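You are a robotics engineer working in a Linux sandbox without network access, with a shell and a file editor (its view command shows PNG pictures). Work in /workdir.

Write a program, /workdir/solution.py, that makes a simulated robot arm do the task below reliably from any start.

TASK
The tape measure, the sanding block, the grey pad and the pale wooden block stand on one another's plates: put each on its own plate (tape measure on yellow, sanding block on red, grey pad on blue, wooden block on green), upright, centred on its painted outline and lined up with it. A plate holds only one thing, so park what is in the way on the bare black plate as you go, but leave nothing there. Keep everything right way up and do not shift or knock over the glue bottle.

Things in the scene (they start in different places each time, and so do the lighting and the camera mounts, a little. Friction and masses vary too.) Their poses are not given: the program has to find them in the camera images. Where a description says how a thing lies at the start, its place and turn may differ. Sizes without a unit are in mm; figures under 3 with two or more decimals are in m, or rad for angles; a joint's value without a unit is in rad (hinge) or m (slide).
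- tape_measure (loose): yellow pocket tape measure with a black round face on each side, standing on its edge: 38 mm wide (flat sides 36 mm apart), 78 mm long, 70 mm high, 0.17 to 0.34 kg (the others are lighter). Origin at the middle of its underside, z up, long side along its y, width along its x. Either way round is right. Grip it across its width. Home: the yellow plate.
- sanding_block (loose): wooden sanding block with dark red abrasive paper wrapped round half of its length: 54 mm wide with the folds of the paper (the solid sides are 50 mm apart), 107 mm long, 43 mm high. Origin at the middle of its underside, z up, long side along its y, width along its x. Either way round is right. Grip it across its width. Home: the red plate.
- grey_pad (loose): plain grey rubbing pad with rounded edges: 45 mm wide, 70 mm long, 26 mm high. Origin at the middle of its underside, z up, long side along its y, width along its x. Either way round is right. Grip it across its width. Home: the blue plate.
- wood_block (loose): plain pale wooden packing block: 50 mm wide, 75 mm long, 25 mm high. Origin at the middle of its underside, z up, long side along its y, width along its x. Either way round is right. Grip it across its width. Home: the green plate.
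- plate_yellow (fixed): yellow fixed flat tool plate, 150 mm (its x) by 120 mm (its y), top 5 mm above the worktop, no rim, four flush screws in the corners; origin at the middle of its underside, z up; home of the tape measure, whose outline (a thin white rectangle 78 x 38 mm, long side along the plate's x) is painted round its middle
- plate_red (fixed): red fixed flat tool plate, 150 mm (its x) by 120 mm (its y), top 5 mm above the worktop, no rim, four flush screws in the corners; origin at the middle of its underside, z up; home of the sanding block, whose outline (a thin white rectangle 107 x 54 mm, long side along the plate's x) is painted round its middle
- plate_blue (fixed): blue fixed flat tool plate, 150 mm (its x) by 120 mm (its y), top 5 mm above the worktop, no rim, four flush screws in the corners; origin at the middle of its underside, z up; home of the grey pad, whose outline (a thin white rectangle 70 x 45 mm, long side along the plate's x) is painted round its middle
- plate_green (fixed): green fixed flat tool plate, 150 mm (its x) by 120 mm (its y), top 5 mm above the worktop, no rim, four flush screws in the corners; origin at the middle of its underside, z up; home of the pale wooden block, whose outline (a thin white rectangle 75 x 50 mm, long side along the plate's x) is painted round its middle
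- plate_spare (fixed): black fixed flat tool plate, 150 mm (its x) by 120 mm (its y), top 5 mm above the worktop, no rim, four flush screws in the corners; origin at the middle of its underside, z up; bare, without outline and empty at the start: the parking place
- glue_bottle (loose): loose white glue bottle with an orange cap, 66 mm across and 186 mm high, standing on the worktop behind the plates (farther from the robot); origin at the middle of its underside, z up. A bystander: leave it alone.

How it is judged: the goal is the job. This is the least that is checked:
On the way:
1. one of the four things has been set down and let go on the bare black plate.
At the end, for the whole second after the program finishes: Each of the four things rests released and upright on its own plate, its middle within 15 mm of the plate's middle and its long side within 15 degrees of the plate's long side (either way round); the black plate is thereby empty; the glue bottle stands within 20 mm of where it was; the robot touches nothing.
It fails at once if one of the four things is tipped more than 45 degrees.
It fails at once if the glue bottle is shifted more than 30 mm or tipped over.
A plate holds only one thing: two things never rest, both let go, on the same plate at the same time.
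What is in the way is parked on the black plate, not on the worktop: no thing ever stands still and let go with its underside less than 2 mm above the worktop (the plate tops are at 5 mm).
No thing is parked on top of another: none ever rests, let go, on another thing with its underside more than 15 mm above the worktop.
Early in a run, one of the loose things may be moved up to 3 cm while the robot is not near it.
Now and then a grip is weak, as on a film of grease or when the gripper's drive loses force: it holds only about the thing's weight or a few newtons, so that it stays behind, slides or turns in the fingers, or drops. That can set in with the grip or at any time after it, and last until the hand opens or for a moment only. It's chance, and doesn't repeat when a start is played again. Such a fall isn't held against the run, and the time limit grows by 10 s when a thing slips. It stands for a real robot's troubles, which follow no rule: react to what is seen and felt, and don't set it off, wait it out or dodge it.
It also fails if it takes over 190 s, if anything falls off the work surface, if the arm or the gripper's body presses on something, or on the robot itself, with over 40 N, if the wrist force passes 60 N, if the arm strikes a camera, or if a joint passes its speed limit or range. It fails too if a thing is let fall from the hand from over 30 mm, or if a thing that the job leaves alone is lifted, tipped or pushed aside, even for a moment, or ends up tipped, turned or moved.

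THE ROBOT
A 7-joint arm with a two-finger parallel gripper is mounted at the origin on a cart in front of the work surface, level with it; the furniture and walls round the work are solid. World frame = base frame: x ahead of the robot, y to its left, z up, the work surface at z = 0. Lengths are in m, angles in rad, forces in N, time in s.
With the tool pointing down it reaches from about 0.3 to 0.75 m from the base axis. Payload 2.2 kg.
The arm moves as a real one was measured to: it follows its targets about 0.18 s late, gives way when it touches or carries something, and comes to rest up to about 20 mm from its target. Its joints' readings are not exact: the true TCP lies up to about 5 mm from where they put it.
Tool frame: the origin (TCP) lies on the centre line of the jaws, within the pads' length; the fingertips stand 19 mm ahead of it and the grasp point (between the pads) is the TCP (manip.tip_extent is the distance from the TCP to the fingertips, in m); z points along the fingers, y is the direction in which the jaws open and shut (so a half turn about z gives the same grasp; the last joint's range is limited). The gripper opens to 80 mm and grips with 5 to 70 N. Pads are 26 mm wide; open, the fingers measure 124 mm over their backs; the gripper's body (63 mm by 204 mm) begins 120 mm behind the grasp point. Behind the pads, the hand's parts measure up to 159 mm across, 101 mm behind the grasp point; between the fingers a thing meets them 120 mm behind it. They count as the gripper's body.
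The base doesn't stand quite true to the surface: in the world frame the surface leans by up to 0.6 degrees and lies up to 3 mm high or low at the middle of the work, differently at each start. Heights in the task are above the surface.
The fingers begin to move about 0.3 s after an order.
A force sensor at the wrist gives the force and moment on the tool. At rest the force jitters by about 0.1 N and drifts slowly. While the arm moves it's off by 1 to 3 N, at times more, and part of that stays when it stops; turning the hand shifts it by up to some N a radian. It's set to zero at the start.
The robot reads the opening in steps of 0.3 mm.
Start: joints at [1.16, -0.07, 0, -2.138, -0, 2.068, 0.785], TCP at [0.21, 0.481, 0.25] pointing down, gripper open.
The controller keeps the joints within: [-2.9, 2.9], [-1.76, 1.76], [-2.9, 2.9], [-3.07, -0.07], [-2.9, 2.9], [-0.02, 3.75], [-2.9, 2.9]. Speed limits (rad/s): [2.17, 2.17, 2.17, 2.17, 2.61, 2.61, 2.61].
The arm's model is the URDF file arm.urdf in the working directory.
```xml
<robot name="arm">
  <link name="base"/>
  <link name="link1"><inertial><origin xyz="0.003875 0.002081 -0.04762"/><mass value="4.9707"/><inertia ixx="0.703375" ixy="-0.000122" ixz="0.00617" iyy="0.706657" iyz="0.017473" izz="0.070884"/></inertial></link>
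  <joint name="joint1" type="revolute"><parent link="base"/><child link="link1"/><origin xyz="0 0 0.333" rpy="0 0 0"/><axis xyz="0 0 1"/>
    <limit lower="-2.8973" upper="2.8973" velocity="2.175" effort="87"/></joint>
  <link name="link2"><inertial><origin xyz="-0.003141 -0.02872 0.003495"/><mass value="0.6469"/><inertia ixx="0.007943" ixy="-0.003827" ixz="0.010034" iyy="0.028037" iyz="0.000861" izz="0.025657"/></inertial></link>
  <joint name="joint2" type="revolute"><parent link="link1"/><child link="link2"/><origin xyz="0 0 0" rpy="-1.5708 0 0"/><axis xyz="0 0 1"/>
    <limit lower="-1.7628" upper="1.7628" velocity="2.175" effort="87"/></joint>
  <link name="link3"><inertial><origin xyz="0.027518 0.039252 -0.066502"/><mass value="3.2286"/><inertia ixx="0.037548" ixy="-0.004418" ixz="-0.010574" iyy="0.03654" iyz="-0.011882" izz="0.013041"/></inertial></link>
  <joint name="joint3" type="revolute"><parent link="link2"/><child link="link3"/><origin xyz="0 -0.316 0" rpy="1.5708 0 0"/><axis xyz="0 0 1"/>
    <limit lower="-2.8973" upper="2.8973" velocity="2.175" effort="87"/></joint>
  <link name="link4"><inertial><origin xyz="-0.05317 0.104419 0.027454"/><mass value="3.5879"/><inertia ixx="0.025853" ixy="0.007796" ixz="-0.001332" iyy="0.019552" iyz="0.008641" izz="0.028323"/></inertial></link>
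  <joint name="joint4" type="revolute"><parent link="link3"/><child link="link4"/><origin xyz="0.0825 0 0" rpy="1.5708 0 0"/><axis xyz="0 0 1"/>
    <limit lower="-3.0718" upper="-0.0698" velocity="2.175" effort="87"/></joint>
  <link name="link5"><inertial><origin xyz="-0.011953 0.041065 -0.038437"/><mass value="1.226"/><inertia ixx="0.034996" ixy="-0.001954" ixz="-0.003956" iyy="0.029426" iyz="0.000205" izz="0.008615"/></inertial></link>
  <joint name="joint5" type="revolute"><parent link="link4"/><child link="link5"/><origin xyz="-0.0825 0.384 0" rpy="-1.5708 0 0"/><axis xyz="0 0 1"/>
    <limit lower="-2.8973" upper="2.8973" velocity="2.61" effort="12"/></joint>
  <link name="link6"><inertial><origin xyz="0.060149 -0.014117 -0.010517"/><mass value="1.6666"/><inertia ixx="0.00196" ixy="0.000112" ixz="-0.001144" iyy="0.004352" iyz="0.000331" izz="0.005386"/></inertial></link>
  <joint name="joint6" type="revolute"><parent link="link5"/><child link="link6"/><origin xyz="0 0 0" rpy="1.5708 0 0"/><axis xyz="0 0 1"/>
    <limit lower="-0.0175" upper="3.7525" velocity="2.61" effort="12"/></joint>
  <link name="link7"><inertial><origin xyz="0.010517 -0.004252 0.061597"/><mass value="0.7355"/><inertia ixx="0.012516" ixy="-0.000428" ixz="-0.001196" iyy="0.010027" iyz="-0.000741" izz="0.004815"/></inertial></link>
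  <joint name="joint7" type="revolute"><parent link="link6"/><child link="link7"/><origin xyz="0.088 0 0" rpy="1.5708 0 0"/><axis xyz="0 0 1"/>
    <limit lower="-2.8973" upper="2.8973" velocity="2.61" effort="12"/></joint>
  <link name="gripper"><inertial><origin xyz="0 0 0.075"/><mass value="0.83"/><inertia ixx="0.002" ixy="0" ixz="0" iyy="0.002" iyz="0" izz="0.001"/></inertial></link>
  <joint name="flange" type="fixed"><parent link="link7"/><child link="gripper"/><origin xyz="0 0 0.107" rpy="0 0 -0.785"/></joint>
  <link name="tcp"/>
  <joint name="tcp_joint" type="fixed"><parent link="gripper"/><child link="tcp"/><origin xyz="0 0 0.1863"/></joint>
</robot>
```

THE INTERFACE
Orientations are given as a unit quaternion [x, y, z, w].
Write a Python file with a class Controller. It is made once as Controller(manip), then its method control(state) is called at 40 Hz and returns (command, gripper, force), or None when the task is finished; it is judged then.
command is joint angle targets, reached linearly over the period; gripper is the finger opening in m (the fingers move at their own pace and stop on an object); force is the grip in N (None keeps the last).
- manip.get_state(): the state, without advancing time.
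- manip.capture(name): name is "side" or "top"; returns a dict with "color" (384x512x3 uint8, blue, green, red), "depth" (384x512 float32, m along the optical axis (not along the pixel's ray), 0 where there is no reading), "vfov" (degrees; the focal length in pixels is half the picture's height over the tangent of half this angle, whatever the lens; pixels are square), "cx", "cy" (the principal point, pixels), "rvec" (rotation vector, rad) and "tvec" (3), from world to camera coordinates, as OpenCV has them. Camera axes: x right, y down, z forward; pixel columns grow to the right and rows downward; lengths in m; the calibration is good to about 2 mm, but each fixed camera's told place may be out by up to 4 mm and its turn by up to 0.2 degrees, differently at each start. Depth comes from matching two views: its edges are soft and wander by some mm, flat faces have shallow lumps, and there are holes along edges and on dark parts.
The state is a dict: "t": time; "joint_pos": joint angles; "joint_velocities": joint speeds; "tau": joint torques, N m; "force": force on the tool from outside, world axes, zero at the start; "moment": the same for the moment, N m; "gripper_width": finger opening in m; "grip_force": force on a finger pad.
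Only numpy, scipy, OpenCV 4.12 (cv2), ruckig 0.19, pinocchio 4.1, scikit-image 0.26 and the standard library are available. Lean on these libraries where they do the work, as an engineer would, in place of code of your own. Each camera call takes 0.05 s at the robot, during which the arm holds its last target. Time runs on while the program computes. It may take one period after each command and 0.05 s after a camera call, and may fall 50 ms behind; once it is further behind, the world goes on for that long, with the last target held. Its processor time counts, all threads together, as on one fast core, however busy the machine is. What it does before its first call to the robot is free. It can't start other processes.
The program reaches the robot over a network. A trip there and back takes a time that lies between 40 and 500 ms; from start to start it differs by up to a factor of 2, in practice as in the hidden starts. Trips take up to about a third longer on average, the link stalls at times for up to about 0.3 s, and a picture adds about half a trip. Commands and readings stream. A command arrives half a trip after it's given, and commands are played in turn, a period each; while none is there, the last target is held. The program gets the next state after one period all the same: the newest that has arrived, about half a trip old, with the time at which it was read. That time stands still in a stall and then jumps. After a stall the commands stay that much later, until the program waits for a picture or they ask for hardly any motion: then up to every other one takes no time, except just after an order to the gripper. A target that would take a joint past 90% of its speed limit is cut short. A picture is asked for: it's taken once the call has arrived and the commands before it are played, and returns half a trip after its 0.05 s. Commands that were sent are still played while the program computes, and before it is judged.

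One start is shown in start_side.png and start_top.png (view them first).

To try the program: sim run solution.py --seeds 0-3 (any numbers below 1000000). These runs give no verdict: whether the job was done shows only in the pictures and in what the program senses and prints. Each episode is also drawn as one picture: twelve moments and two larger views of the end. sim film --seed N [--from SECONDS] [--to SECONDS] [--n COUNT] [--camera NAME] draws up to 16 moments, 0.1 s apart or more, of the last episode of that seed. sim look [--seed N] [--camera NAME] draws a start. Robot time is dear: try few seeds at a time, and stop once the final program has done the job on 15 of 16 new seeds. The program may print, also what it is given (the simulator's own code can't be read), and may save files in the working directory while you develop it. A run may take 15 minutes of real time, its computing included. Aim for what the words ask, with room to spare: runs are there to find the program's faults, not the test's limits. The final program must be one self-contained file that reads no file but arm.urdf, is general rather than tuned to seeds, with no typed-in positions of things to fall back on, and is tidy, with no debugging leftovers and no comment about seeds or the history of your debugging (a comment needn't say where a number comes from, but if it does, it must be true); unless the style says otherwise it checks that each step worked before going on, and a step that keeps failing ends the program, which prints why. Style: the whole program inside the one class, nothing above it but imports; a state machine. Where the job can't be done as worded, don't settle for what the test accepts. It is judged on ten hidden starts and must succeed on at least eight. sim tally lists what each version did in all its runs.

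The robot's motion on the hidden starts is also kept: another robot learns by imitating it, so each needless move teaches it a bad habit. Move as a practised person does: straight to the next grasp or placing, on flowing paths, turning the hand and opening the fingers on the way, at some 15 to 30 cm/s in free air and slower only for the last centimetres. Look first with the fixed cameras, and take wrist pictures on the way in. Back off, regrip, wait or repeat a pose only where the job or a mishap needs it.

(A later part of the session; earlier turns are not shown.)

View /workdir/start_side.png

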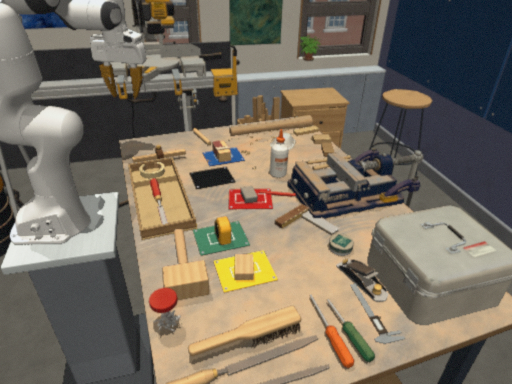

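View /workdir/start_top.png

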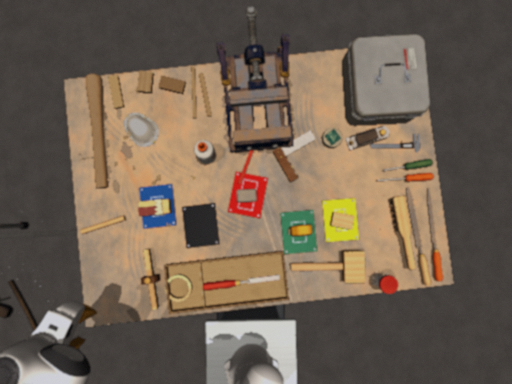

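```bash
cd /workdir; cat > e3.py <<'E'
from ed import *
s=open('solution.py').read()
a=s.index('        wood = np.median(value[flat])');b=s.index('        return plates')
open('solution.py','w').write(s[:a]+'''        colours = {
            "yellow": (hue > 17) & (hue < 42) & (saturation > 160),
            "red": ((hue < 7) | (hue > 170)) & (saturation > 150),
            "blue": (hue > 95) & (hue < 125) & (saturation > 90),
            "green": (hue > 50) & (hue < 92) & (saturation > 55),
        }
        darkness = np.clip((0.6 - value / np.median(value[flat])) / 0.25, 0, 1)
        colours[self.PARKING] = darkness * ~(np.any(list(colours.values()), axis=0) & (value > 45))
        plates = {}
        span = int(self.PLATE[1] / self.CELL)
        for name, colour in colours.items():
            mask = (colour * flat).astype(np.float32)
            evidence = np.where(raised, np.float32(0), 2 * mask - 1)
            amount = cv2.blur(mask, (span, span))
            candidates = []
            for _ in range(3 if name == self.PARKING else 1):  # shadows compete with the black plate
                j, i = cv2.minMaxLoc(amount)[3]
                cv2.circle(amount, (j, i), span, 0, -1)
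                patch = cv2.getRectSubPix(evidence, (self.MAP, self.MAP), (j - 0.5, i - 0.5))
                pose, inside, around = self._match_rectangle(patch, self.plate_templates, 0.045)
                candidates.append((inside - around, pose + [*grid[i, j, :2], 0]))
            score, pose = max(candidates, key=lambda entry: entry[0])
            self.dbg3.append(sorted(round(c[0],2) for c in candidates))
            if score > 0.6:
                plates[name] = self._fit_plate(view, pose, (0.003, 0.003, 0.05))
'''+s[b:])
rep('''        self.mounts = {}  # per camera: the transform from told world to worktop coordinates
''','''        self.dbg3 = []
        self.cameras = {}
''')
rep('''        eye = self.mounts.get(camera, pin.SE3.Identity()) * eye
        depth = picture["depth"]
''','''        eye = self.cameras[camera].mount * eye
        depth = picture["depth"] * np.float32(self.cameras[camera].depth_scale)
''')
sub_method('_level','''
    def _fit_worktop(self, view):
        """The plane z = a x + b y + c of the bare wood within reach, and a point amid it."""
        points = view.points[::2, ::2]
        hue, saturation, _ = cv2.split(cv2.cvtColor(view.color[::2, ::2], cv2.COLOR_BGR2HSV))
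        bare = (hue > 6) & (hue < 28) & (saturation > 30) & (saturation < 150)
        points = points[bare & self._in_reach(points) & (np.abs(points[..., 2]) < 0.03)].astype(float)
        design = np.c_[points[:, :2], np.ones(len(points))]
        plane = np.array([0, 0, np.median(points[:, 2])])
        for band in (0.012, 0.007, 0.005, 0.005):
            keep = np.abs(design @ plane - points[:, 2]) < band
            plane = np.linalg.lstsq(design[keep], points[keep, 2], rcond=None)[0]
        return plane, points[keep].mean(axis=0)

    def _level(self, camera, picture):
        """Corrects a camera so that the worktop lies at height zero; returns the plane as first seen."""
        correction = SimpleNamespace(mount=pin.SE3.Identity(), depth_scale=1.0, depth_shift=np.zeros(2))
        self.cameras[camera] = correction
        view = self._view(camera, picture)
        plane, pivot = self._fit_worktop(view)
        # Most of a height error is taken for one of the depth's scale, the rest for one of the mount.
        correction.depth_scale = 1 + 0.7 * pivot[2] / (view.origin[2] - pivot[2])
        pivot = view.origin + correction.depth_scale * (pivot - view.origin)
        rotation = pin.exp3(np.array([-plane[1], plane[0], 0.0]))
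        correction.mount = pin.SE3(rotation, pivot * [1, 1, 0] - rotation @ pivot)
        return plane
''')
sub_method('_match_rectangle','''
    def _match_rectangle(self, evidence, templates, reach, angle=None):
        """Best fit of a rectangle to a square map (+1 part of it, -1 not, 0 unknown).

        Returns its pose relative to the map's middle and the mean evidence inside and round it.
        An expected angle, if given, settles doubtful cases.
        """
        inner, rim, filters = templates
        steps = int(reach / self.CELL)
        window = slice(self.MAP // 2 - steps, self.MAP // 2 + steps + 1)
        scores = fft.irfft2(filters * fft.rfft2(evidence))[:, window, window] / inner[0].sum()
        if angle is not None:
            scores -= 0.3 * np.minimum(np.abs(self._turn(self.ANGLES - angle)), 0.5)[:, None, None]
        k, i, j = np.unravel_index(np.argmax(scores), scores.shape)
        centred = np.roll(evidence, (steps - i, steps - j), axis=(0, 1))
        pose = np.array([(i - steps) * self.CELL, (j - steps) * self.CELL, self.ANGLES[k]])
        return pose, np.average(centred, weights=inner[k]), np.average(centred, weights=rim[k])
''')
sub_method('_locate','''
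    def _locate_by_depth(self, view, thing, near, reach):
        """The rough pose of a thing upright within reach of a place; None if not clearly seen."""
        half, top = reach + 0.08, self.PLATE[2] + thing.size[2]
        box = np.array(list(product((-half, half), (-half, half), (0, top)))) + [near[0], near[1], 0]
        pixels, _ = self._project(view, box)
        (u0, v0), (u1, v1) = np.maximum([pixels.min(axis=0), pixels.max(axis=0)], 0).astype(int)
        points = view.points[v0:v1 + 1, u0:u1 + 1].reshape(-1, 3)
        points = points[points[:, 2] < top + 0.012] + [*self.cameras[view.camera].depth_shift, 0]
        index = np.rint((points[:, :2] - near[:2]) / self.CELL).astype(int) + self.MAP // 2
        on_map = np.all((index >= 0) & (index < self.MAP), axis=1)
        points, index = points[on_map], index[on_map] @ [self.MAP, 1]

        vote = np.clip((points[:, 2] / top - 0.55) / 0.2, -1, 1)
        vote[np.isin(self._square(points), self._square(self.clutter))] = -1
        for other in self.things.values():
            if other is not thing and other.pose is not None:
                vote[self._outside(points, other.pose, other.size) < 0.004] = -1
        if np.sum(vote > 0) < 30:
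            return None
        votes, density = (
            cv2.GaussianBlur(np.bincount(index, weights, self.MAP**2).reshape(self.MAP, -1).astype(np.float32),
                             (0, 0), 0.9)
            for weights in (vote, None))
        from_above = view.camera == "top"
        pose, inside, around = self._match_rectangle(
            votes / (density + 0.03), thing.templates, reach, None if from_above else near[2])
        pose[:2] += near[:2]
        self.dbg = pose.copy(), inside, around
        if inside < (0.55 if from_above else 0.35) or around > -0.1:
            return None
        heights = points[(vote > 0) & (self._outside(points, pose, thing.size) < 0), 2]
        return pose if abs(np.percentile(heights, 85) - top) < 0.011 else None

    def _locate(self, view, thing, near, reach=0.045):
        """As `_locate_by_depth`, then refined on the sharper colour edges."""
        pose = self._locate_by_depth(view, thing, near, reach)
        if pose is None:
            return None
        corners, ridges = self._shape(thing)
        doubt = (0.003, 0.003 if view.camera == "top" else 0.005, 0.08)
        return self._fit_edges(view, corners + [0, 0, self._base(pose)], pose, doubt, ridges)
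''')
rep('''        first = np.unique(np.round(points[:, :2] / 0.01) @ [1000, 1], return_index=True)[1]
        return points[first].astype(float)
''','''        return points[np.unique(self._square(points), return_index=True)[1]].astype(float)
''')
sub_method('_survey','''
    def _survey(self):
        """Builds the model of the scene; returns what could not be found, if anything."""
        pictures = {camera: self.manip.capture(camera) for camera in ("side", "top")}
        planes = [self._level(*entry) for entry in pictures.items()]
        top = self._view("top", pictures["top"])
        self.plates = self._find_plates(top)
        if len(self.plates) < len(self.things) + 1:
            return "all five plates"
        starts = self._identify(top)
        if not starts:
            return "a thing on each coloured plate"
        for thing in self.things.values():
            thing.pose = self._locate(top, thing, self.plates[starts[thing.name]])
            if thing.pose is None:
                return "the " + thing.name
        self.bottle = self._find_bottle(top)
        if self.bottle is None:
            return "the glue bottle"
        self.clutter = self._map_clutter(top)
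        self._register_side(pictures["side"])
        # The cameras' height errors exceed the worktop's own offset, so only a part is believed.
        self.surface = np.mean(planes, axis=0)
        self.surface[2] -= 0.65 * self._worktop(np.mean(list(self.plates.values()), axis=0))
        return None

    def _register_side(self, picture):
        """Makes the side camera agree with the top one: its colour on the plates, its depth on the things."""
        side, view = self.cameras["side"], self._view("side", picture)
        shifts = [plate - self._fit_plate(view, plate, (0.006, 0.006, 0.01)) for plate in self.plates.values()]
        side.mount = pin.SE3(np.eye(3), np.median(shifts, axis=0) * [1, 1, 0]) * side.mount
        view = self._view("side", picture)
        pairs = [(thing.pose, self._locate_by_depth(view, thing, thing.pose, 0.03)) for thing in self.things.values()]
        shifts = [(known - seen)[:2] for known, seen in pairs if seen is not None]
        if shifts:
            side.depth_shift = np.median(shifts, axis=0)

    def _look(self, skip=None):
        """Updates whatever the top camera can see just now; returns its view."""
        view = self._view("top", self.manip.capture("top"))
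        for thing in self.things.values():
            if thing is not skip and thing.pose is not None:
                pose = self._locate(view, thing, thing.pose)
                if pose is not None:
                    self._learn_offset(thing, pose, (0.0015, 0.0015))
                    thing.pose, thing.seen_at = pose, self.now
        bottle = self._find_bottle(view)
        if bottle is not None:
            self.bottle = bottle
        return view

    def _look_from_side(self, thing):
        return self._locate(self._view("side", self.manip.capture("side")), thing, thing.pose)

    def _learn_offset(self, thing, pose, noise):
        """Kalman update of the hand's offset from where a thing that it has put down is seen."""
        job, thing.last_job = thing.last_job, None
        if job is None:
            return
        sensitivity = np.outer(self._direction(job.released), self._direction(job.gripped)) - np.eye(2)
        surprise = pose[:2] - self._held_place(job, job.released)
        spread = sensitivity @ self.hand_offset_cov @ sensitivity.T + np.diag(noise) ** 2
        self.dbg4 = (thing.name, surprise * 1e3, np.degrees(self._turn(pose[2] - job.released[3])))
        if surprise @ np.linalg.solve(spread, surprise) < 14:  # a greater miss is a slip, not an offset
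            gain = self.hand_offset_cov @ sensitivity.T @ np.linalg.inv(spread)
            self.hand_offset = self.hand_offset + gain @ surprise
            self.hand_offset_cov = self.hand_offset_cov - gain @ sensitivity @ self.hand_offset_cov
        self.hand_offset_cov = self.hand_offset_cov + np.eye(2) * 0.001**2
''')
rep('''    def _plate_under(''','''    @staticmethod
    def _direction(hand):
        return np.array([np.cos(hand[3]), np.sin(hand[3])])

    @staticmethod
    def _square(points):
        """A number for the square centimetre that each point lies over."""
        return np.rint(points[:, :2] / 0.01).astype(int) @ [1000, 1]

    def _held_place(self, job, hand):
        """Where the held thing's middle is: centred between the jaws, and as gripped along them."""
        along = (job.source[:2] + self.hand_offset - job.gripped[:2]) @ self._direction(job.gripped)
        return hand[:2] - self.hand_offset + along * self._direction(hand)

    def _plate_under(''')
rep('seen=False, attempts=0, placing=None','seen_at=0.0, attempts=0, last_job=None')
rep('self.surface = self.clutter = self.bottle = None','self.surface = self.bottle = None\n        self.clutter = np.zeros((0, 3))')
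rep('''        self.reading = self.hand = self.fresh = None
''','''        self.now = -1.0
        self.hand = self.hand_rotation = self.width = self.grip_force = self.force = self.fresh = None
''')
rep('''following, 0, self.reading["t"]''','following, 0, self.now')
rep("        self.ticks += 1\n","        self.ticks += 1\n")
rep('''    #STATES
''','''    # ------------------------------------------------------------------ states

    def _state_survey(self):
        missing = self._survey()
        if missing is None:
            return "choose"
        self.failed_looks += 1
        return self._give_up("cannot find " + missing) if self.failed_looks >= 3 else None

    def _state_choose(self):
        """Picks the next transfer and sets off for it."""
        places = {thing.name: thing.pose for thing in self.things.values()}
        _, transfer = self._best_order(places, self.goal[:2])
        if transfer is None:
            if all(self._is_home(thing, thing.pose) for thing in self.things.values()):
                return "withdraw"
            return self._give_up("no free plate for the things that are still out of place")
        thing = self.things[transfer[0]]
        if thing.attempts >= self.MAX_ATTEMPTS:
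            return self._give_up(f"the {thing.name} is not in place after {thing.attempts} attempts")
        thing.attempts += 1
        self.failed_looks = 0
        self.job = SimpleNamespace(thing=thing, plate=transfer[1], headroom=0.0, peek=thing.seen_at < self.EARLY)
        self._report(f"taking the {thing.name} to the {self.job.plate} plate")
        return "approach"

    def _state_approach(self):
        """Goes to the grasp, or to just above it if the thing needs a last look."""
        job = self.job
        if self.ticks == 0:
            grasp = self._grasp(job)
            if grasp is None:
                return self._give_up(f"the {job.thing.name} cannot be gripped safely where it stands")
            if job.peek:
                grasp[2] += self._overlap(job.thing) + self.TOP_MARGIN + 0.005
            self.opening = self.OPEN
            self._travel(grasp)
            job.grasp = grasp
        miss = self.hand - job.grasp
        sinking = np.linalg.norm(miss[:2]) < 0.01 and self.velocity[2] <= 0
        if np.linalg.norm(self.force) > 15 or (sinking and self.force[2] > 6):
            return self._mishap("the fingers met something on the way in")
        if job.peek:
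            return None if self.path else "peek"
        # The fingers start late, so they are ordered shut in the last millimetres.
        if np.linalg.norm(miss[:2]) < 0.003 and miss[2] < 0.008 and self.width > self.OPEN - 0.004:
            return "grip"
        if self.idle > 1.5:
            return self._mishap("the hand did not reach the grasp")
        return None

    def _state_peek(self):
        """Checks from the side that the thing has not been moved."""
        thing = self.job.thing
        pose = self._look_from_side(thing)
        if pose is not None:
            turn = self._turn(pose[2] - thing.pose[2])
            if abs(turn) < np.radians(12):
                pose[2] = thing.pose[2]
            if np.linalg.norm((pose - thing.pose)[:2] / (0.005, 0.010)) > 1 or pose[2] != thing.pose[2]:
                self._report(f"the {thing.name} has moved")
                thing.pose = pose
        self.job.peek = False
        return "approach"

    def _state_grip(self):
        """Closes the jaws, using the wait for pictures, and checks what they hold."""
        job, thing = self.job, self.job.thing
        if self.ticks == 0:
            self.opening, job.looked, job.firm = 0.0, False, 0
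            return None
        if self.path:
            return None
        if not job.looked:
            job.looked = True
            self._look(skip=thing)
            for other in self.things.values():
                if other is not thing and other.last_job is not None:
                    pose = self._look_from_side(other)
                    if pose is not None:
                        self._learn_offset(other, pose, (0.002, 0.004))
            return None
        holding = abs(self.width - thing.jaw) < 0.006 and self.grip_force > 0.6 * self.GRIP_FORCE
        job.firm = job.firm + self.fresh if holding else 0
        if job.firm >= 2:
            job.source, job.gripped, job.width = thing.pose, self.hand.copy(), self.width
            thing.last_job = None
            return "carry"
        if self.width < thing.jaw - 0.012 or self.now - self.since > 2.0:
            return self._mishap(f"no firm grip on the {thing.name}")
        return None

    def _state_carry(self):
        """Lifts the thing and takes it to just above its plate."""
        job = self.job
        if self.ticks == 0:
            job.place = self._placing(job)
            self.load_goal = job.thing.mass
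            self._travel(job.place, job)
        if self._lost(job):
            return self._mishap(f"the {job.thing.name} slipped from the fingers", lost=True)
        miss = self.hand - job.place
        over_plate = np.linalg.norm(miss[:2]) < 0.008 and self.velocity[2] < 0
        if over_plate and (miss[2] < self.CREEP_HEIGHT + 0.002 or self.force[2] > 6):
            return "touch_down"
        if not self.path:
            return "touch_down"
        if np.linalg.norm(self.force) > 15:
            return "lift_clear"
        return None

    def _state_lift_clear(self):
        """After a bump with the thing in hand: rises before going on."""
        job = self.job
        if self.ticks == 0:
            job.headroom += 0.03
            if job.headroom > 0.1:
                return self._give_up(f"the way is blocked for the {job.thing.name}")
            self._report(f"the {job.thing.name} bumped into something")
            self._brake()
            self._shift(self.hand + [0, 0, 0.03, 0])
        return None if self.path else "carry"

    def _state_touch_down(self):
        """Creeps down until the plate bears the thing."""
        job = self.job
        if self._lost(job):
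            return self._mishap(f"the {job.thing.name} slipped from the fingers", lost=True)
        if self.force[2] > 2.0 or self.hand[2] - self.goal[2] > 0.012 or self.idle > 0.2:
            return "release"
        return None

    def _state_release(self):
        """Takes the pressure off, lets go, and uses the wait for a picture."""
        job, thing = self.job, self.job.thing
        if self.ticks == 0:
            self.opening = min(job.width + 0.022, self.OPEN)
            self.load_goal, job.looked = 0.0, False
            self._brake()
            self._shift(np.r_[job.place[:2], self.hand[2], job.place[3]])
            return None
        if self.path:
            return None
        if not job.looked:
            job.looked, job.released = True, self.hand.copy()
            thing.pose = np.r_[self._held_place(job, job.released), job.released[3]]
            thing.seen_at, thing.last_job = 0.0, job
            self._look(skip=thing)
            return None
        if self.width > job.width + 0.008:
            self.rest_force = self.rest_force + self.force
            return "choose"
        return self._give_up("the gripper does not open") if self.now - self.since > 3.0 else None

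    def _state_back_off(self):
        """Stops and opens the hand after a mishap."""
        if self.ticks == 0:
            self.opening, self.load_goal = self.OPEN, 0.0
            self._brake()
            self._shift(np.r_[self.hand[:2], max(self.hand[2], self.goal[2]), self.hand[3]])
        if not self.path and self.width > self.job.thing.jaw + 0.01:
            return "withdraw"
        return self._give_up("the gripper does not open") if self.now - self.since > 3.0 else None

    def _state_withdraw(self):
        """Draws the hand back out of the top camera's view; aside as well if that was not enough."""
        if self.ticks == 0:
            radius, bearing = np.linalg.norm(self.goal[:2]), np.arctan2(self.goal[1], self.goal[0])
            turn = -np.copysign(0.7, bearing) if self.failed_looks else 0.0
            place = max(radius - 0.17, 0.31) * np.array([np.cos(bearing + turn), np.sin(bearing + turn)])
            self._travel(np.r_[place, max(self.goal[2], 0.17), self.goal[3] + turn])
        return "inspect" if self.idle > 0.1 else None

    def _state_inspect(self):
        """Finds every thing anew, then finishes or goes on."""
        view = self._look()
        for thing in self.things.values():
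            if thing.pose is None or thing.seen_at < self.now:
                self._search(view, thing)
        unsure = [thing.name for thing in self.things.values()
                  if thing.seen_at < (self.now if thing is self.job.thing else 1e-9)]
        if unsure:
            self.failed_looks += 1
            if self.failed_looks >= 3:
                return self._give_up(f"cannot find the {unsure[0]} standing upright")
            return "withdraw"
        if not all(self._is_home(thing, thing.pose) for thing in self.things.values()):
            return "choose"
        for thing in self.things.values():
            distance, angle = self._miss(thing, thing.pose)
            self._report(f"the {thing.name} is home: {1000 * distance:.1f} mm and {np.degrees(angle):.1f} degrees off")
        return "finished"

    def _mishap(self, what, lost=False):
        self._report(what)
        self.job.thing.last_job = None
        if lost:
            self.job.thing.pose, self.job.lost_at = None, self.hand[:2] - self.hand_offset
        return "back_off"

    def _give_up(self, why):
        self._report("giving up: " + why)
        return "finished"

    def _report(self, text):
        print(f"{self.now:6.2f} s  {text}")

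    def _lost(self, job):
        return self.width < min(job.width, job.thing.jaw) - 0.008

    def _search(self, view, thing):
        """Looks widely for a thing: round its last known place, or along the way on which it was lost."""
        lost = thing.pose is None
        for near in np.linspace(self.job.lost_at, self.job.source[:2], 3) if lost else [thing.pose]:
            pose = self._locate(view, thing, near, 0.11)
            if pose is not None:
                thing.pose, thing.seen_at, thing.last_job = pose, self.now, None
                return

    # ------------------------------------------------------------------ what to move, and how to hold it

    def _miss(self, thing, pose):
        error = pose - self.plates[thing.home]
        return np.linalg.norm(error[:2]), abs(self._turn(error[2]))

    def _is_home(self, thing, pose):
        return np.all(np.less(self._miss(thing, pose), self.HOME_TOLERANCE))

    def _best_order(self, places, hand):
        """Cost and first transfer (thing, plate) of the shortest way to finish from these places."""
        on = {name: self._plate_under(pose, 0.015) for name, pose in places.items()}
        waiting = [name for name, pose in places.items() if not self._is_home(self.things[name], pose)]
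        if not waiting:
            return 0.0, None
        # A thing that has fallen on the worktop, or on a plate that is taken, comes first.
        astray = [name for name in waiting if on[name] is None or list(on.values()).count(on[name]) > 1]
        options = []
        for names, parking in product((astray, waiting), (False, True)):
            for name in names:
                plate = self.PARKING if parking else self.things[name].home
                taken = any(on[other] == plate for other in on if other != name or parking)
                if not taken:
                    options.append((name, plate))
            if options:
                break
        best = (np.inf, None)
        for name, plate in options:
            source, target = places[name][:2], self.plates[plate]
            cost = 0.5 + np.linalg.norm(source - hand) + np.linalg.norm(target[:2] - source)
            cost += self._best_order({**places, name: target}, target[:2])[0]
            if cost < best[0]:
                best = (cost, (name, plate))
        return best

    def _overlap(self, thing):
        """How far the fingertips reach below the top of a thing in their grasp."""
        return thing.size[2] - thing.grip_z + self.tip

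    def _grasp(self, job):
        """The hand's pose for gripping, the way round that needs least turning; None if unsafe."""
        source, target = job.thing.pose, self.plates[job.plate]
        options = []
        for first, second in product(np.pi * np.arange(-2, 3), repeat=2):
            yaws = np.array([source[2] + first, target[2] + second])
            wrist = np.abs(np.pi / 4 + np.arctan2([source[1], target[1]], [source[0], target[0]]) - yaws)
            if wrist.max() < 2.6:
                options.append((abs(yaws[0] - self.goal[3]) + abs(yaws[1] - yaws[0]) + 0.2 * wrist.sum(), *yaws))
        _, yaw, job.yaw = min(options)
        height = self._worktop(source) + self._base(source) + job.thing.grip_z
        grasp = np.r_[source[:2] + self.hand_offset, height, yaw]
        body = [(half, span, under) for half, span, under in self.HAND_BODY]
        clear = self._floor(grasp[None], body, self._obstacles(job.thing), 0.004)[0] < height
        return grasp if clear and 0.3 < np.linalg.norm(grasp[:2]) < 0.75 else None

    def _placing(self, job):
        """The hand's pose with the held thing standing on the middle of its plate."""
        plate = self.plates[job.plate]
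        climb = self._worktop(plate) + self.PLATE[2] - self._worktop(job.source) - self._base(job.source)
        hand = np.r_[plate[:2], job.gripped[2] + climb, job.yaw]
        hand[:2] += plate[:2] - self._held_place(job, hand)
        return hand

    # ------------------------------------------------------------------ paths

    def _obstacles(self, skip):
        """Points (x, y, z) on top of everything that stands on the bench, in the hand's frame."""
        points = [self.clutter]
        ring = np.linspace(0, 2 * np.pi, 16, endpoint=False)
        for radius, height in self.BOTTLE_PROFILE:
            points.append(np.c_[self.bottle + radius * np.c_[np.cos(ring), np.sin(ring)], np.full(len(ring), height)])
        grid = np.array(list(product(np.linspace(-0.5, 0.5, 7), np.linspace(-0.5, 0.5, 4), (1.0,))))
        for thing in self.things.values():
            if thing is not skip and thing.pose is not None:
                points.append(self._placed(grid * thing.size + [0, 0, self.PLATE[2]], thing.pose))
        points = np.vstack(points)
        return points + np.c_[np.tile(self.hand_offset, (len(points), 1)), self._worktop(points.T)]

    @staticmethod
    def _floor(hands, boxes, obstacles, margin):
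        """For each pose of the hand, the height at which one of its boxes would meet an obstacle."""
        near = np.all((obstacles[:, :2] > hands[:, :2].min(axis=0) - 0.13)
                      & (obstacles[:, :2] < hands[:, :2].max(axis=0) + 0.13), axis=1)
        x, y, z = obstacles[near].T
        x, y = x - hands[:, :1], y - hands[:, 1:2]
        c, s = np.cos(hands[:, 3:]), np.sin(hands[:, 3:])
        along, across = np.abs(c * x + s * y) - margin, np.abs(c * y - s * x) - margin
        return np.max([np.where((along < half) & (across < span), z - under, -1).max(axis=1, initial=-1)
                       for half, span, under in boxes], axis=0)

    def _profile(self, distance, limits, end_speed=0.0):
        """Progress over a distance from rest, one value a period, with limited jerk."""
        if distance < 1e-5:
            return np.array([distance])
        request, trajectory = InputParameter(1), Trajectory(1)
        request.current_position, request.target_position = [0.0], [distance]
        request.target_velocity = [end_speed]
        request.max_velocity, request.max_acceleration, request.max_jerk = ([limit] for limit in limits)
        Ruckig(1).calculate(request, trajectory)
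        times = np.linspace(0, trajectory.duration, int(np.ceil(trajectory.duration / self.DT)) + 1)[1:]
        return np.array([trajectory.at_time(t)[0][0] for t in times])

    def _line(self, start, end):
        """Poses along a straight line, turning on the way."""
        length, turn = np.linalg.norm((end - start)[:3]), abs(end[3] - start[3])
        limits = np.minimum(np.divide(self.TRAVEL, max(length, 1e-4)), np.divide(self.TURN, max(turn, 1e-3)))
        return start + np.outer(self._profile(1.0, limits), end - start)

    def _shift(self, end):
        """Adds a straight move to the path."""
        self.path.extend(self._line(self.path[-1] if self.path else self.goal, end))

    def _brake(self):
        """Replaces the path by a smooth stop."""
        count = int(np.ceil(np.linalg.norm(self.velocity * [1, 1, 1, 0.2]) / 1.5 / self.DT))
        steps = np.outer(np.linspace(1, 0, count + 2)[1:], self.velocity * self.DT)
        self.path = deque(self.goal + np.cumsum(steps, axis=0))

    def _travel(self, end, job=None):
        """Plans one flowing move: rising, crossing and sinking overlap as far as the obstacles allow.

        With a job, its thing is in the hand, and the move runs out into a creep on to the plate.
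        """
        start = self.goal
        crossing = self._line(start, np.r_[end[:2], start[2], end[3]])
        boxes = [*self.HAND_BODY, (*self.FINGERS, -self.tip)]
        under = job.thing.grip_z + job.headroom if job else self.tip
        if job:
            boxes.append((job.thing.size[0] / 2, job.thing.size[1] / 2, -under))
        floor = self._floor(crossing, boxes, self._obstacles(job.thing if job else None), self.SIDE_MARGIN)
        floor = np.maximum(floor, self._worktop(crossing.T) + self.PLATE[2] + under) + self.TOP_MARGIN
        gone, left = (np.linalg.norm((crossing - pose) * [1, 1, 0, 0.06], axis=1) for pose in (start, end))
        if job:  # if the thing stays behind, the fingers must come off it rather than drag it along
            floor[gone < left] = np.maximum(floor[gone < left], job.gripped[2] + self._overlap(job.thing))
        elif any(thing.pose is None for thing in self.things.values()):
            floor = np.maximum(floor, self.PLATE[2] + max(t.size[2] for t in self.things.values()) + 0.035)
        floor[(gone < 0.003) | (left < 0.003)] = -1

        last = end[2] + (self.CREEP_HEIGHT if job else 0.0)
        peak = max(start[2], last + (0.005 if job else 0.0), floor.max())
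        rise = start[2] + self._profile(peak - start[2], self.RISE)
        sink = peak - self._profile(peak - last, self.SINK, self.CREEP_SPEED if job else 0.0)
        steps = np.arange(len(crossing))
        wait = max(0, np.max(np.searchsorted(rise, floor - 1e-6) - steps))
        above = np.searchsorted(-sink, -floor + 1e-6)  # for how many steps of sinking each floor is cleared
        sink_at = max(len(rise), wait + np.max(steps - above + 1, initial=0, where=floor > last),
                      wait + len(crossing) - len(sink))

        steps = np.arange(sink_at + len(sink))
        poses = np.vstack([start, crossing])[np.clip(steps - wait + 1, 0, len(crossing))]
        poses[:, 2] = np.r_[rise, np.full(sink_at - len(rise), peak), sink]
        self.path = deque(poses)
        if job:
            stride = self.CREEP_SPEED * self.DT
            self.path.extend(poses[-1] - [0, 0, depth, 0] for depth in np.arange(stride, self.CREEP_DEPTH, stride))
        self.idle = 0.0

    # ------------------------------------------------------------------ the arm

    def _sense(self, state):
        self.fresh, self.now = state["t"] > self.now, state["t"]
        self.width, self.grip_force = state["gripper_width"], state["grip_force"]
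        joints = np.array(state["joint_pos"], float)
        tcp, _ = self._kinematics(joints, self.tcp_frame)
        self.hand_rotation = tcp.rotation
        yaw = np.arctan2(tcp.rotation[1, 0], tcp.rotation[0, 0])
        if self.goal is None:
            self.goal = np.r_[tcp.translation, yaw]
            self.q = self._solve(self.goal, joints)
        yaw += 2 * np.pi * np.round((self.goal[3] - yaw) / (2 * np.pi))
        self.hand = np.r_[tcp.translation, yaw]
        if self.fresh:
            self.forces.append(np.array(state["force"], float))
        self.force = np.mean(self.forces, axis=0) - self.rest_force

    def _kinematics(self, joints, frame):
        jacobian = pin.computeFrameJacobian(self.model, self.data, joints, frame, pin.LOCAL_WORLD_ALIGNED)
        return pin.updateFramePlacement(self.model, self.data, frame).copy(), jacobian

    @staticmethod
    def _pose_error(pose, position, rotation):
        wanted = pin.rpy.rpyToMatrix(np.pi, 0.0, pose[3])
        return np.r_[pose[:3] - position, pin.log3(wanted @ rotation.T)]

    def _solve(self, pose, joints):
        """Joint angles for a nearby pose of the hand; the third joint stays as it is."""
        for _ in range(3):
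            tcp, jacobian = self._kinematics(joints, self.tcp_frame)
            jacobian[:, 2] = 0
            joints = joints + np.linalg.pinv(jacobian, 1e-3) @ self._pose_error(pose, tcp.translation, tcp.rotation)
        return joints

    def _update_trim(self):
        """Integrates the hand's distance from its recent path, which needs no knowledge of the delay."""
        self.history.append(self.goal)
        if not self.fresh or len(self.history) < 8 or self.state not in ("approach", "carry", "withdraw"):
            return
        recent = np.array(self.history)[:-4]
        nearest = recent[np.argmin(np.linalg.norm((recent - self.hand) * [1, 1, 1, 0.1], axis=1))]
        error = self._pose_error(nearest, self.hand[:3], self.hand_rotation)
        bound = np.repeat([0.005, 0.015], 3)
        self.trim = np.clip(self.trim + self.TRIM_GAIN * self.DT * np.clip(error, -bound, bound), -3 * bound, 3 * bound)

    def _servo(self):
        """The next joint targets: the path's, led by what the servo's springs need to follow it."""
        self.idle = 0.0 if self.path else self.idle + self.DT
        pose = self.path.popleft() if self.path else self.goal
        self.velocity, self.goal = (pose - self.goal) / self.DT, pose
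        q = self._solve(pose, self.q)
        dq = (q - self.q) / self.DT
        ddq = np.clip((dq - self.dq) / self.DT, -5, 5)
        self.q, self.dq = q, dq
        self.load += np.clip(self.load_goal - self.load, -0.03, 0.03)
        self._update_trim()

        _, flange = self._kinematics(q, self.flange_frame)
        _, tcp = self._kinematics(q, self.tcp_frame)
        stiffness = np.diag(self.JOINT_STIFFNESS) + flange.T * self.FLANGE_STIFFNESS @ flange
        damping = np.diag(self.JOINT_DAMPING) + flange.T * self.FLANGE_DAMPING @ flange
        inertial = pin.rnea(self.model, self.data, q, dq, ddq).copy()
        inertial -= pin.computeGeneralizedGravity(self.model, self.data, q)
        torque = (inertial + damping @ dq + self.FRICTION * np.tanh(dq / 0.02) + self.TORQUE_BIAS
                  + 9.81 * self.load * tcp[2])
        command = q + np.linalg.solve(stiffness, torque) + np.linalg.pinv(tcp) @ self.trim
        return np.clip(command, self.model.lowerPositionLimit + 0.03, self.model.upperPositionLimit - 0.03)
''')
rep("    CREEP_HEIGHT = 0.005\n","    CREEP_HEIGHT = 0.004\n    CREEP_DEPTH = 0.020\n")
rep("        self.path = deque()\n","        self.path, self.idle = deque(), 0.0\n")
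rep("TRAVEL = (0.30","TRAVEL = (0.28")
rep("        body = [(half, span, under) for half, span, under in self.HAND_BODY]\n        clear = self._floor(grasp[None], body,","        clear = self._floor(grasp[None], self.HAND_BODY,")
s=open('tp.py').read()
a=s.index("    print('%.2f %.3f'");b=s.index("\n",a)
open('tp.py','w').write(s[:a]+"    print('%.2f %.3f'%(t,t1),*D,c.cameras['side'].depth_shift*1e3,*[np.round(x,2).tolist() for x in map(np.float64,c.dbg3)])"+s[b:])
E
python3 e3.py; OMP_NUM_THREADS=1 python3 tp.py
```

```text
0.93 0.029 [-3.6 -1.  -5.5] [0.6 1.  0. ] [ 0.   1.  -0.9] [-0.6 -5.   0.9] [ 0. -3.] [1.5] [1.32] [1.5] [1.34] [0.52, 1.19, 1.28]
0.33 0.029 [-0.6  1.  -2.8] [-1.2 -2.   0.9] [ 1.2 -1.   3.2] [1.2 1.  1.8] [-1.5 -6. ] [1.45] [1.38] [1.47] [1.37] [0.33, 0.35, 1.83]
0.33 0.031 [-1.2 -4.   2.8] [ 1.2  1.  -0.9] [ 0.   4.  -0.9] [-4.8 -7.   3.7] [ 0. -6.] [1.52] [1.52] [1.49] [1.22] [0.48, 0.54, 1.67]
0.28 0.026 None0.33,-0.59 [-3. -4.  0.] [ 0.6 -3.   0. ] [ 1.2 -2.  -0.9] [-1.5 -4.5] [1.51] [1.45] [1.26] [1.44] [0.47, 0.83, 1.83]
0.27 0.029 [-1.2 -3.  -0.9] [-3.6 -7.   0.4] [ 0.   2.  -0.9] [ 1.2 -1.   0. ] [ 1.5 -1.5] [1.53] [1.38] [1.65] [1.32] [0.22, 0.54, 1.81]
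0.23 0.025 [-1.8 -6.  -2.3] [-2.4 -4.  -2.3] [-1.2  4.   0. ] [ 0.   1.  -1.8] [ 0.  -4.5] [1.5] [1.51] [1.39] [1.59] [0.28, 0.69, 1.77]
0.29 0.035 [-1.2 -2.   4.2] [-0.6  0.   0. ] [ 0.  -2.  -5.1] [-2.4 -2.  -0.5] [-1.5 -3. ] [1.48] [1.43] [1.42] [1.53] [0.21, 0.51, 1.78]
0.30 0.029 [-1.2  0.  -4.2] [ 0.  -1.  -3.2] [ 0.6  4.  -0.9] [1.2 0.  0. ] [-3.  -4.5] [1.45] [1.42] [1.51] [1.4] [0.21, 0.48, 1.74]
0.27 0.030 [-1.2  2.  -1.8] [ 0.6 -4.   1.8] [-0.6 -3.  -2.3] [0.  1.  1.8] [ 0. -9.] [1.44] [1.48] [1.39] [1.55] [0.23, 0.53, 1.75]
0.35 0.033 [ 3.   4.  -6.5] [ 0.  -1.  -0.9] [0.6 0.  0. ] [ 0.   0.  -0.9] [-3. -3.] [1.5] [1.38] [1.66] [1.35] [0.45, 0.92, 1.78]
0.31 0.033 [0.  4.  0.4] [0.6 0.  0. ] [-1.2  0.  -0.9] [ 0.   2.  -0.9] [-3. -6.] [1.51] [1.35] [1.42] [1.23] [0.49, 0.71, 1.75]
0.28 0.030 [-0.6 -1.  -9.2] [1.8 1.  0.9] [ 0.   2.  -1.8] [1.2 1.  0. ] [-3.  -7.5] [1.54] [1.39] [1.46] [1.26] [0.46, 0.59, 1.72]
0.31 0.033 [ 0.6 -3.  -4.2] [ -1.2 -10.    0. ] [-1.8  2.  -2.8] [ 1.2  0.  -0.5] [0. 0.] [1.44] [1.43] [1.55] [1.36] [0.51, 0.6, 1.75]
0.33 0.042 [  1.2  -5.  -11.1] [-0.6 -1.   0.9] [ 1.2 -1.  -0.9] [-1.2 -3.   2.8] [-1.5 -3. ] [1.56] [1.39] [1.29] [1.41] [0.24, 0.68, 1.67]
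0.32 0.036 [0.6 5.  5.1] [ 0. -1.  0.] [-1.2  0.  -1.8] [ 1.2 -1.   0. ] [-1.5 -3. ] [1.52] [1.41] [1.31] [1.44] [0.35, 0.86, 1.78]
0.37 0.036 [ 0.  -3.  -2.3] [0.6 0.  0. ] [ 0. -1.  0.] [-3.6 -1.  -0.9] [-3. -3.] [1.45] [1.46] [1.4] [1.62] [0.2, 0.59, 1.81]
0.40 0.041 [-0.6 -1.  -0.9] [-1.2 -1.  -1.4] [ 0.6  3.  -0.9] [-0.6 -3.  -1.4] [-3. -6.] [1.44] [1.45] [1.38] [1.59] [0.17, 0.37, 1.37]
0.29 0.030 [-1.2 -3.  -2.8] [-1.2 -2.   0.4] [ 0.6  0.  -2.8] [ 2.4  0.  -0.9] [-1.5 -6. ] [1.41] [1.5] [1.4] [1.18] [0.49, 0.64, 1.74]
0.27 0.028 [-1.2 -3.  -2.3] [-1.2  4.   0. ] [ 1.2 -2.  -2.8] [ 0.   0.  -0.9] [-1.5 -3. ] [1.57] [1.44] [1.48] [1.29] [0.34, 1.11, 1.79]
0.62 0.033 [-1.8  1.  -1.4] [0.  2.  0.5] [1.2 3.  0. ] [-1.2 -3.   0.9] [-3.  -7.5] [1.55] [1.38] [1.32] [1.51] [0.27, 0.9, 1.73]
0.29 0.032 [-0.6 -1.  -0.9] [-0.6  4.   0. ] [2.4 8.  0. ] [ 1.2 -1.   1.8] [-1.5 -4.5] [1.43] [1.42] [1.3] [1.44] [0.44, 0.74, 1.6]
0.31 0.033 [ 0.  -3.  -5.1] [ 0.  -8.  -0.9] [ 0. -1.  0.] [-0.6 -1.  -0.5] [0. 0.] [1.44] [1.39] [1.31] [1.55] [0.26, 0.49, 1.79]
0.33 0.026 [-1.2  3.  -1.8] [0.6 1.  0. ] [-0.6 -1.  -1.8] [ 1.2  0.  -0.9] [ 0. -6.] [1.45] [1.35] [1.52] [1.35] [0.23, 0.43, 1.76]
0.28 0.028 [-1.2 -2.  -0.9] [0.  0.  0.9] [0.  0.  1.4] [0.6 1.  1.8] [-4.5 -4.5] [1.49] [1.55] [1.46] [1.24] [0.36, 0.46, 1.79]
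0.34 0.028 [-2.4 -2.  -5.1] [ -2.4 -11.   -2.3] [ 1.2 -1.  -0.9] [-2.4 -4.   3.7] [-3.  -1.5] [1.49] [1.44] [1.4] [1.49] [0.22, 0.53, 1.69]
0.29 0.027 [-1.2 -5.  -1.8] [0.  0.  0.4] [-1.2 -2.   0.9] [ 3.  -1.  -4.6] [-1.5 -7.5] [1.51] [1.4] [1.18] [1.25] [0.43, 0.53, 1.78]
tape measure
(side colour, side depth, top depth, scores)
[-0.7 -1.1 -2.5 -0.8 -3.3 -3.4 -1.1 -1.4 -0.6  6.  -4.9  7.7 -6.8]
[1.2 2.9 3.5 2.  4.6 3.8 1.8 1.5 3.  1.1 1.  0.5 0.7]
[ -3.6  -6.  -11.1  -6.  -12.  -13.8  -5.   -3.7  -7.8   3.3  -6.5   6.3  -8.1]
[ 3.   5.   5.1  3.   6.   5.1  1.   2.3  4.6  7.7 -3.   8.8 -4.4]
sanding block
(side colour, side depth, top depth, scores)
[-0.5 -1.7 -0.2  0.6  1.2 -1.5 -0.6 -1.4 -0.1  7.7 -3.7  8.2 -6.7]
[1.3 3.7 1.1 2.  3.6 2.2 1.5 2.5 2.1 0.8 1.3 0.4 0.8]
[ -3.6 -11.   -3.2  -3.   -3.   -5.1  -2.   -6.7  -3.7   5.6  -6.    7.5  -8.3]
[ 1.8  4.   1.8  6.  12.   2.3  1.   5.3  2.8  8.6 -1.7  9.1 -4.6]
grey pad
(side colour, side depth, top depth, scores)
[ 0.1  0.6 -0.9  0.1  1.4 -0.4 -0.8 -1.  -0.8  7.1 -5.4  7.6 -7.2]
[1.  2.6 1.6 1.9 2.2 1.7 1.9 2.1 2.3 0.9 0.7 0.5 0.6]
[-1.8 -3.  -5.1 -3.  -3.  -3.2 -5.  -3.7 -6.   5.3 -6.6  6.1 -8.5]
[ 2.4  8.   3.2  3.   6.   4.2  1.   2.3  3.2  8.5 -3.6  8.4 -5.9]
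wooden block
(side colour, side depth, top depth, scores)
[-0.  -1.1  0.1 -0.1 -0.6 -0.4 -0.4 -1.5  0.6  7.6 -3.9  8.  -6.6]
[1.7 2.1 1.8 2.1 3.2 1.9 1.7 1.3 2.8 0.8 0.8 0.4 0.7]
[-4.8 -7.  -4.6 -6.  -6.  -3.7 -2.  -3.7 -5.1  6.3 -5.5  7.2 -7.7]
[ 3.   2.   3.7  3.   9.   2.8  4.  -0.7  8.8  9.  -2.1  8.8 -5.2]
```

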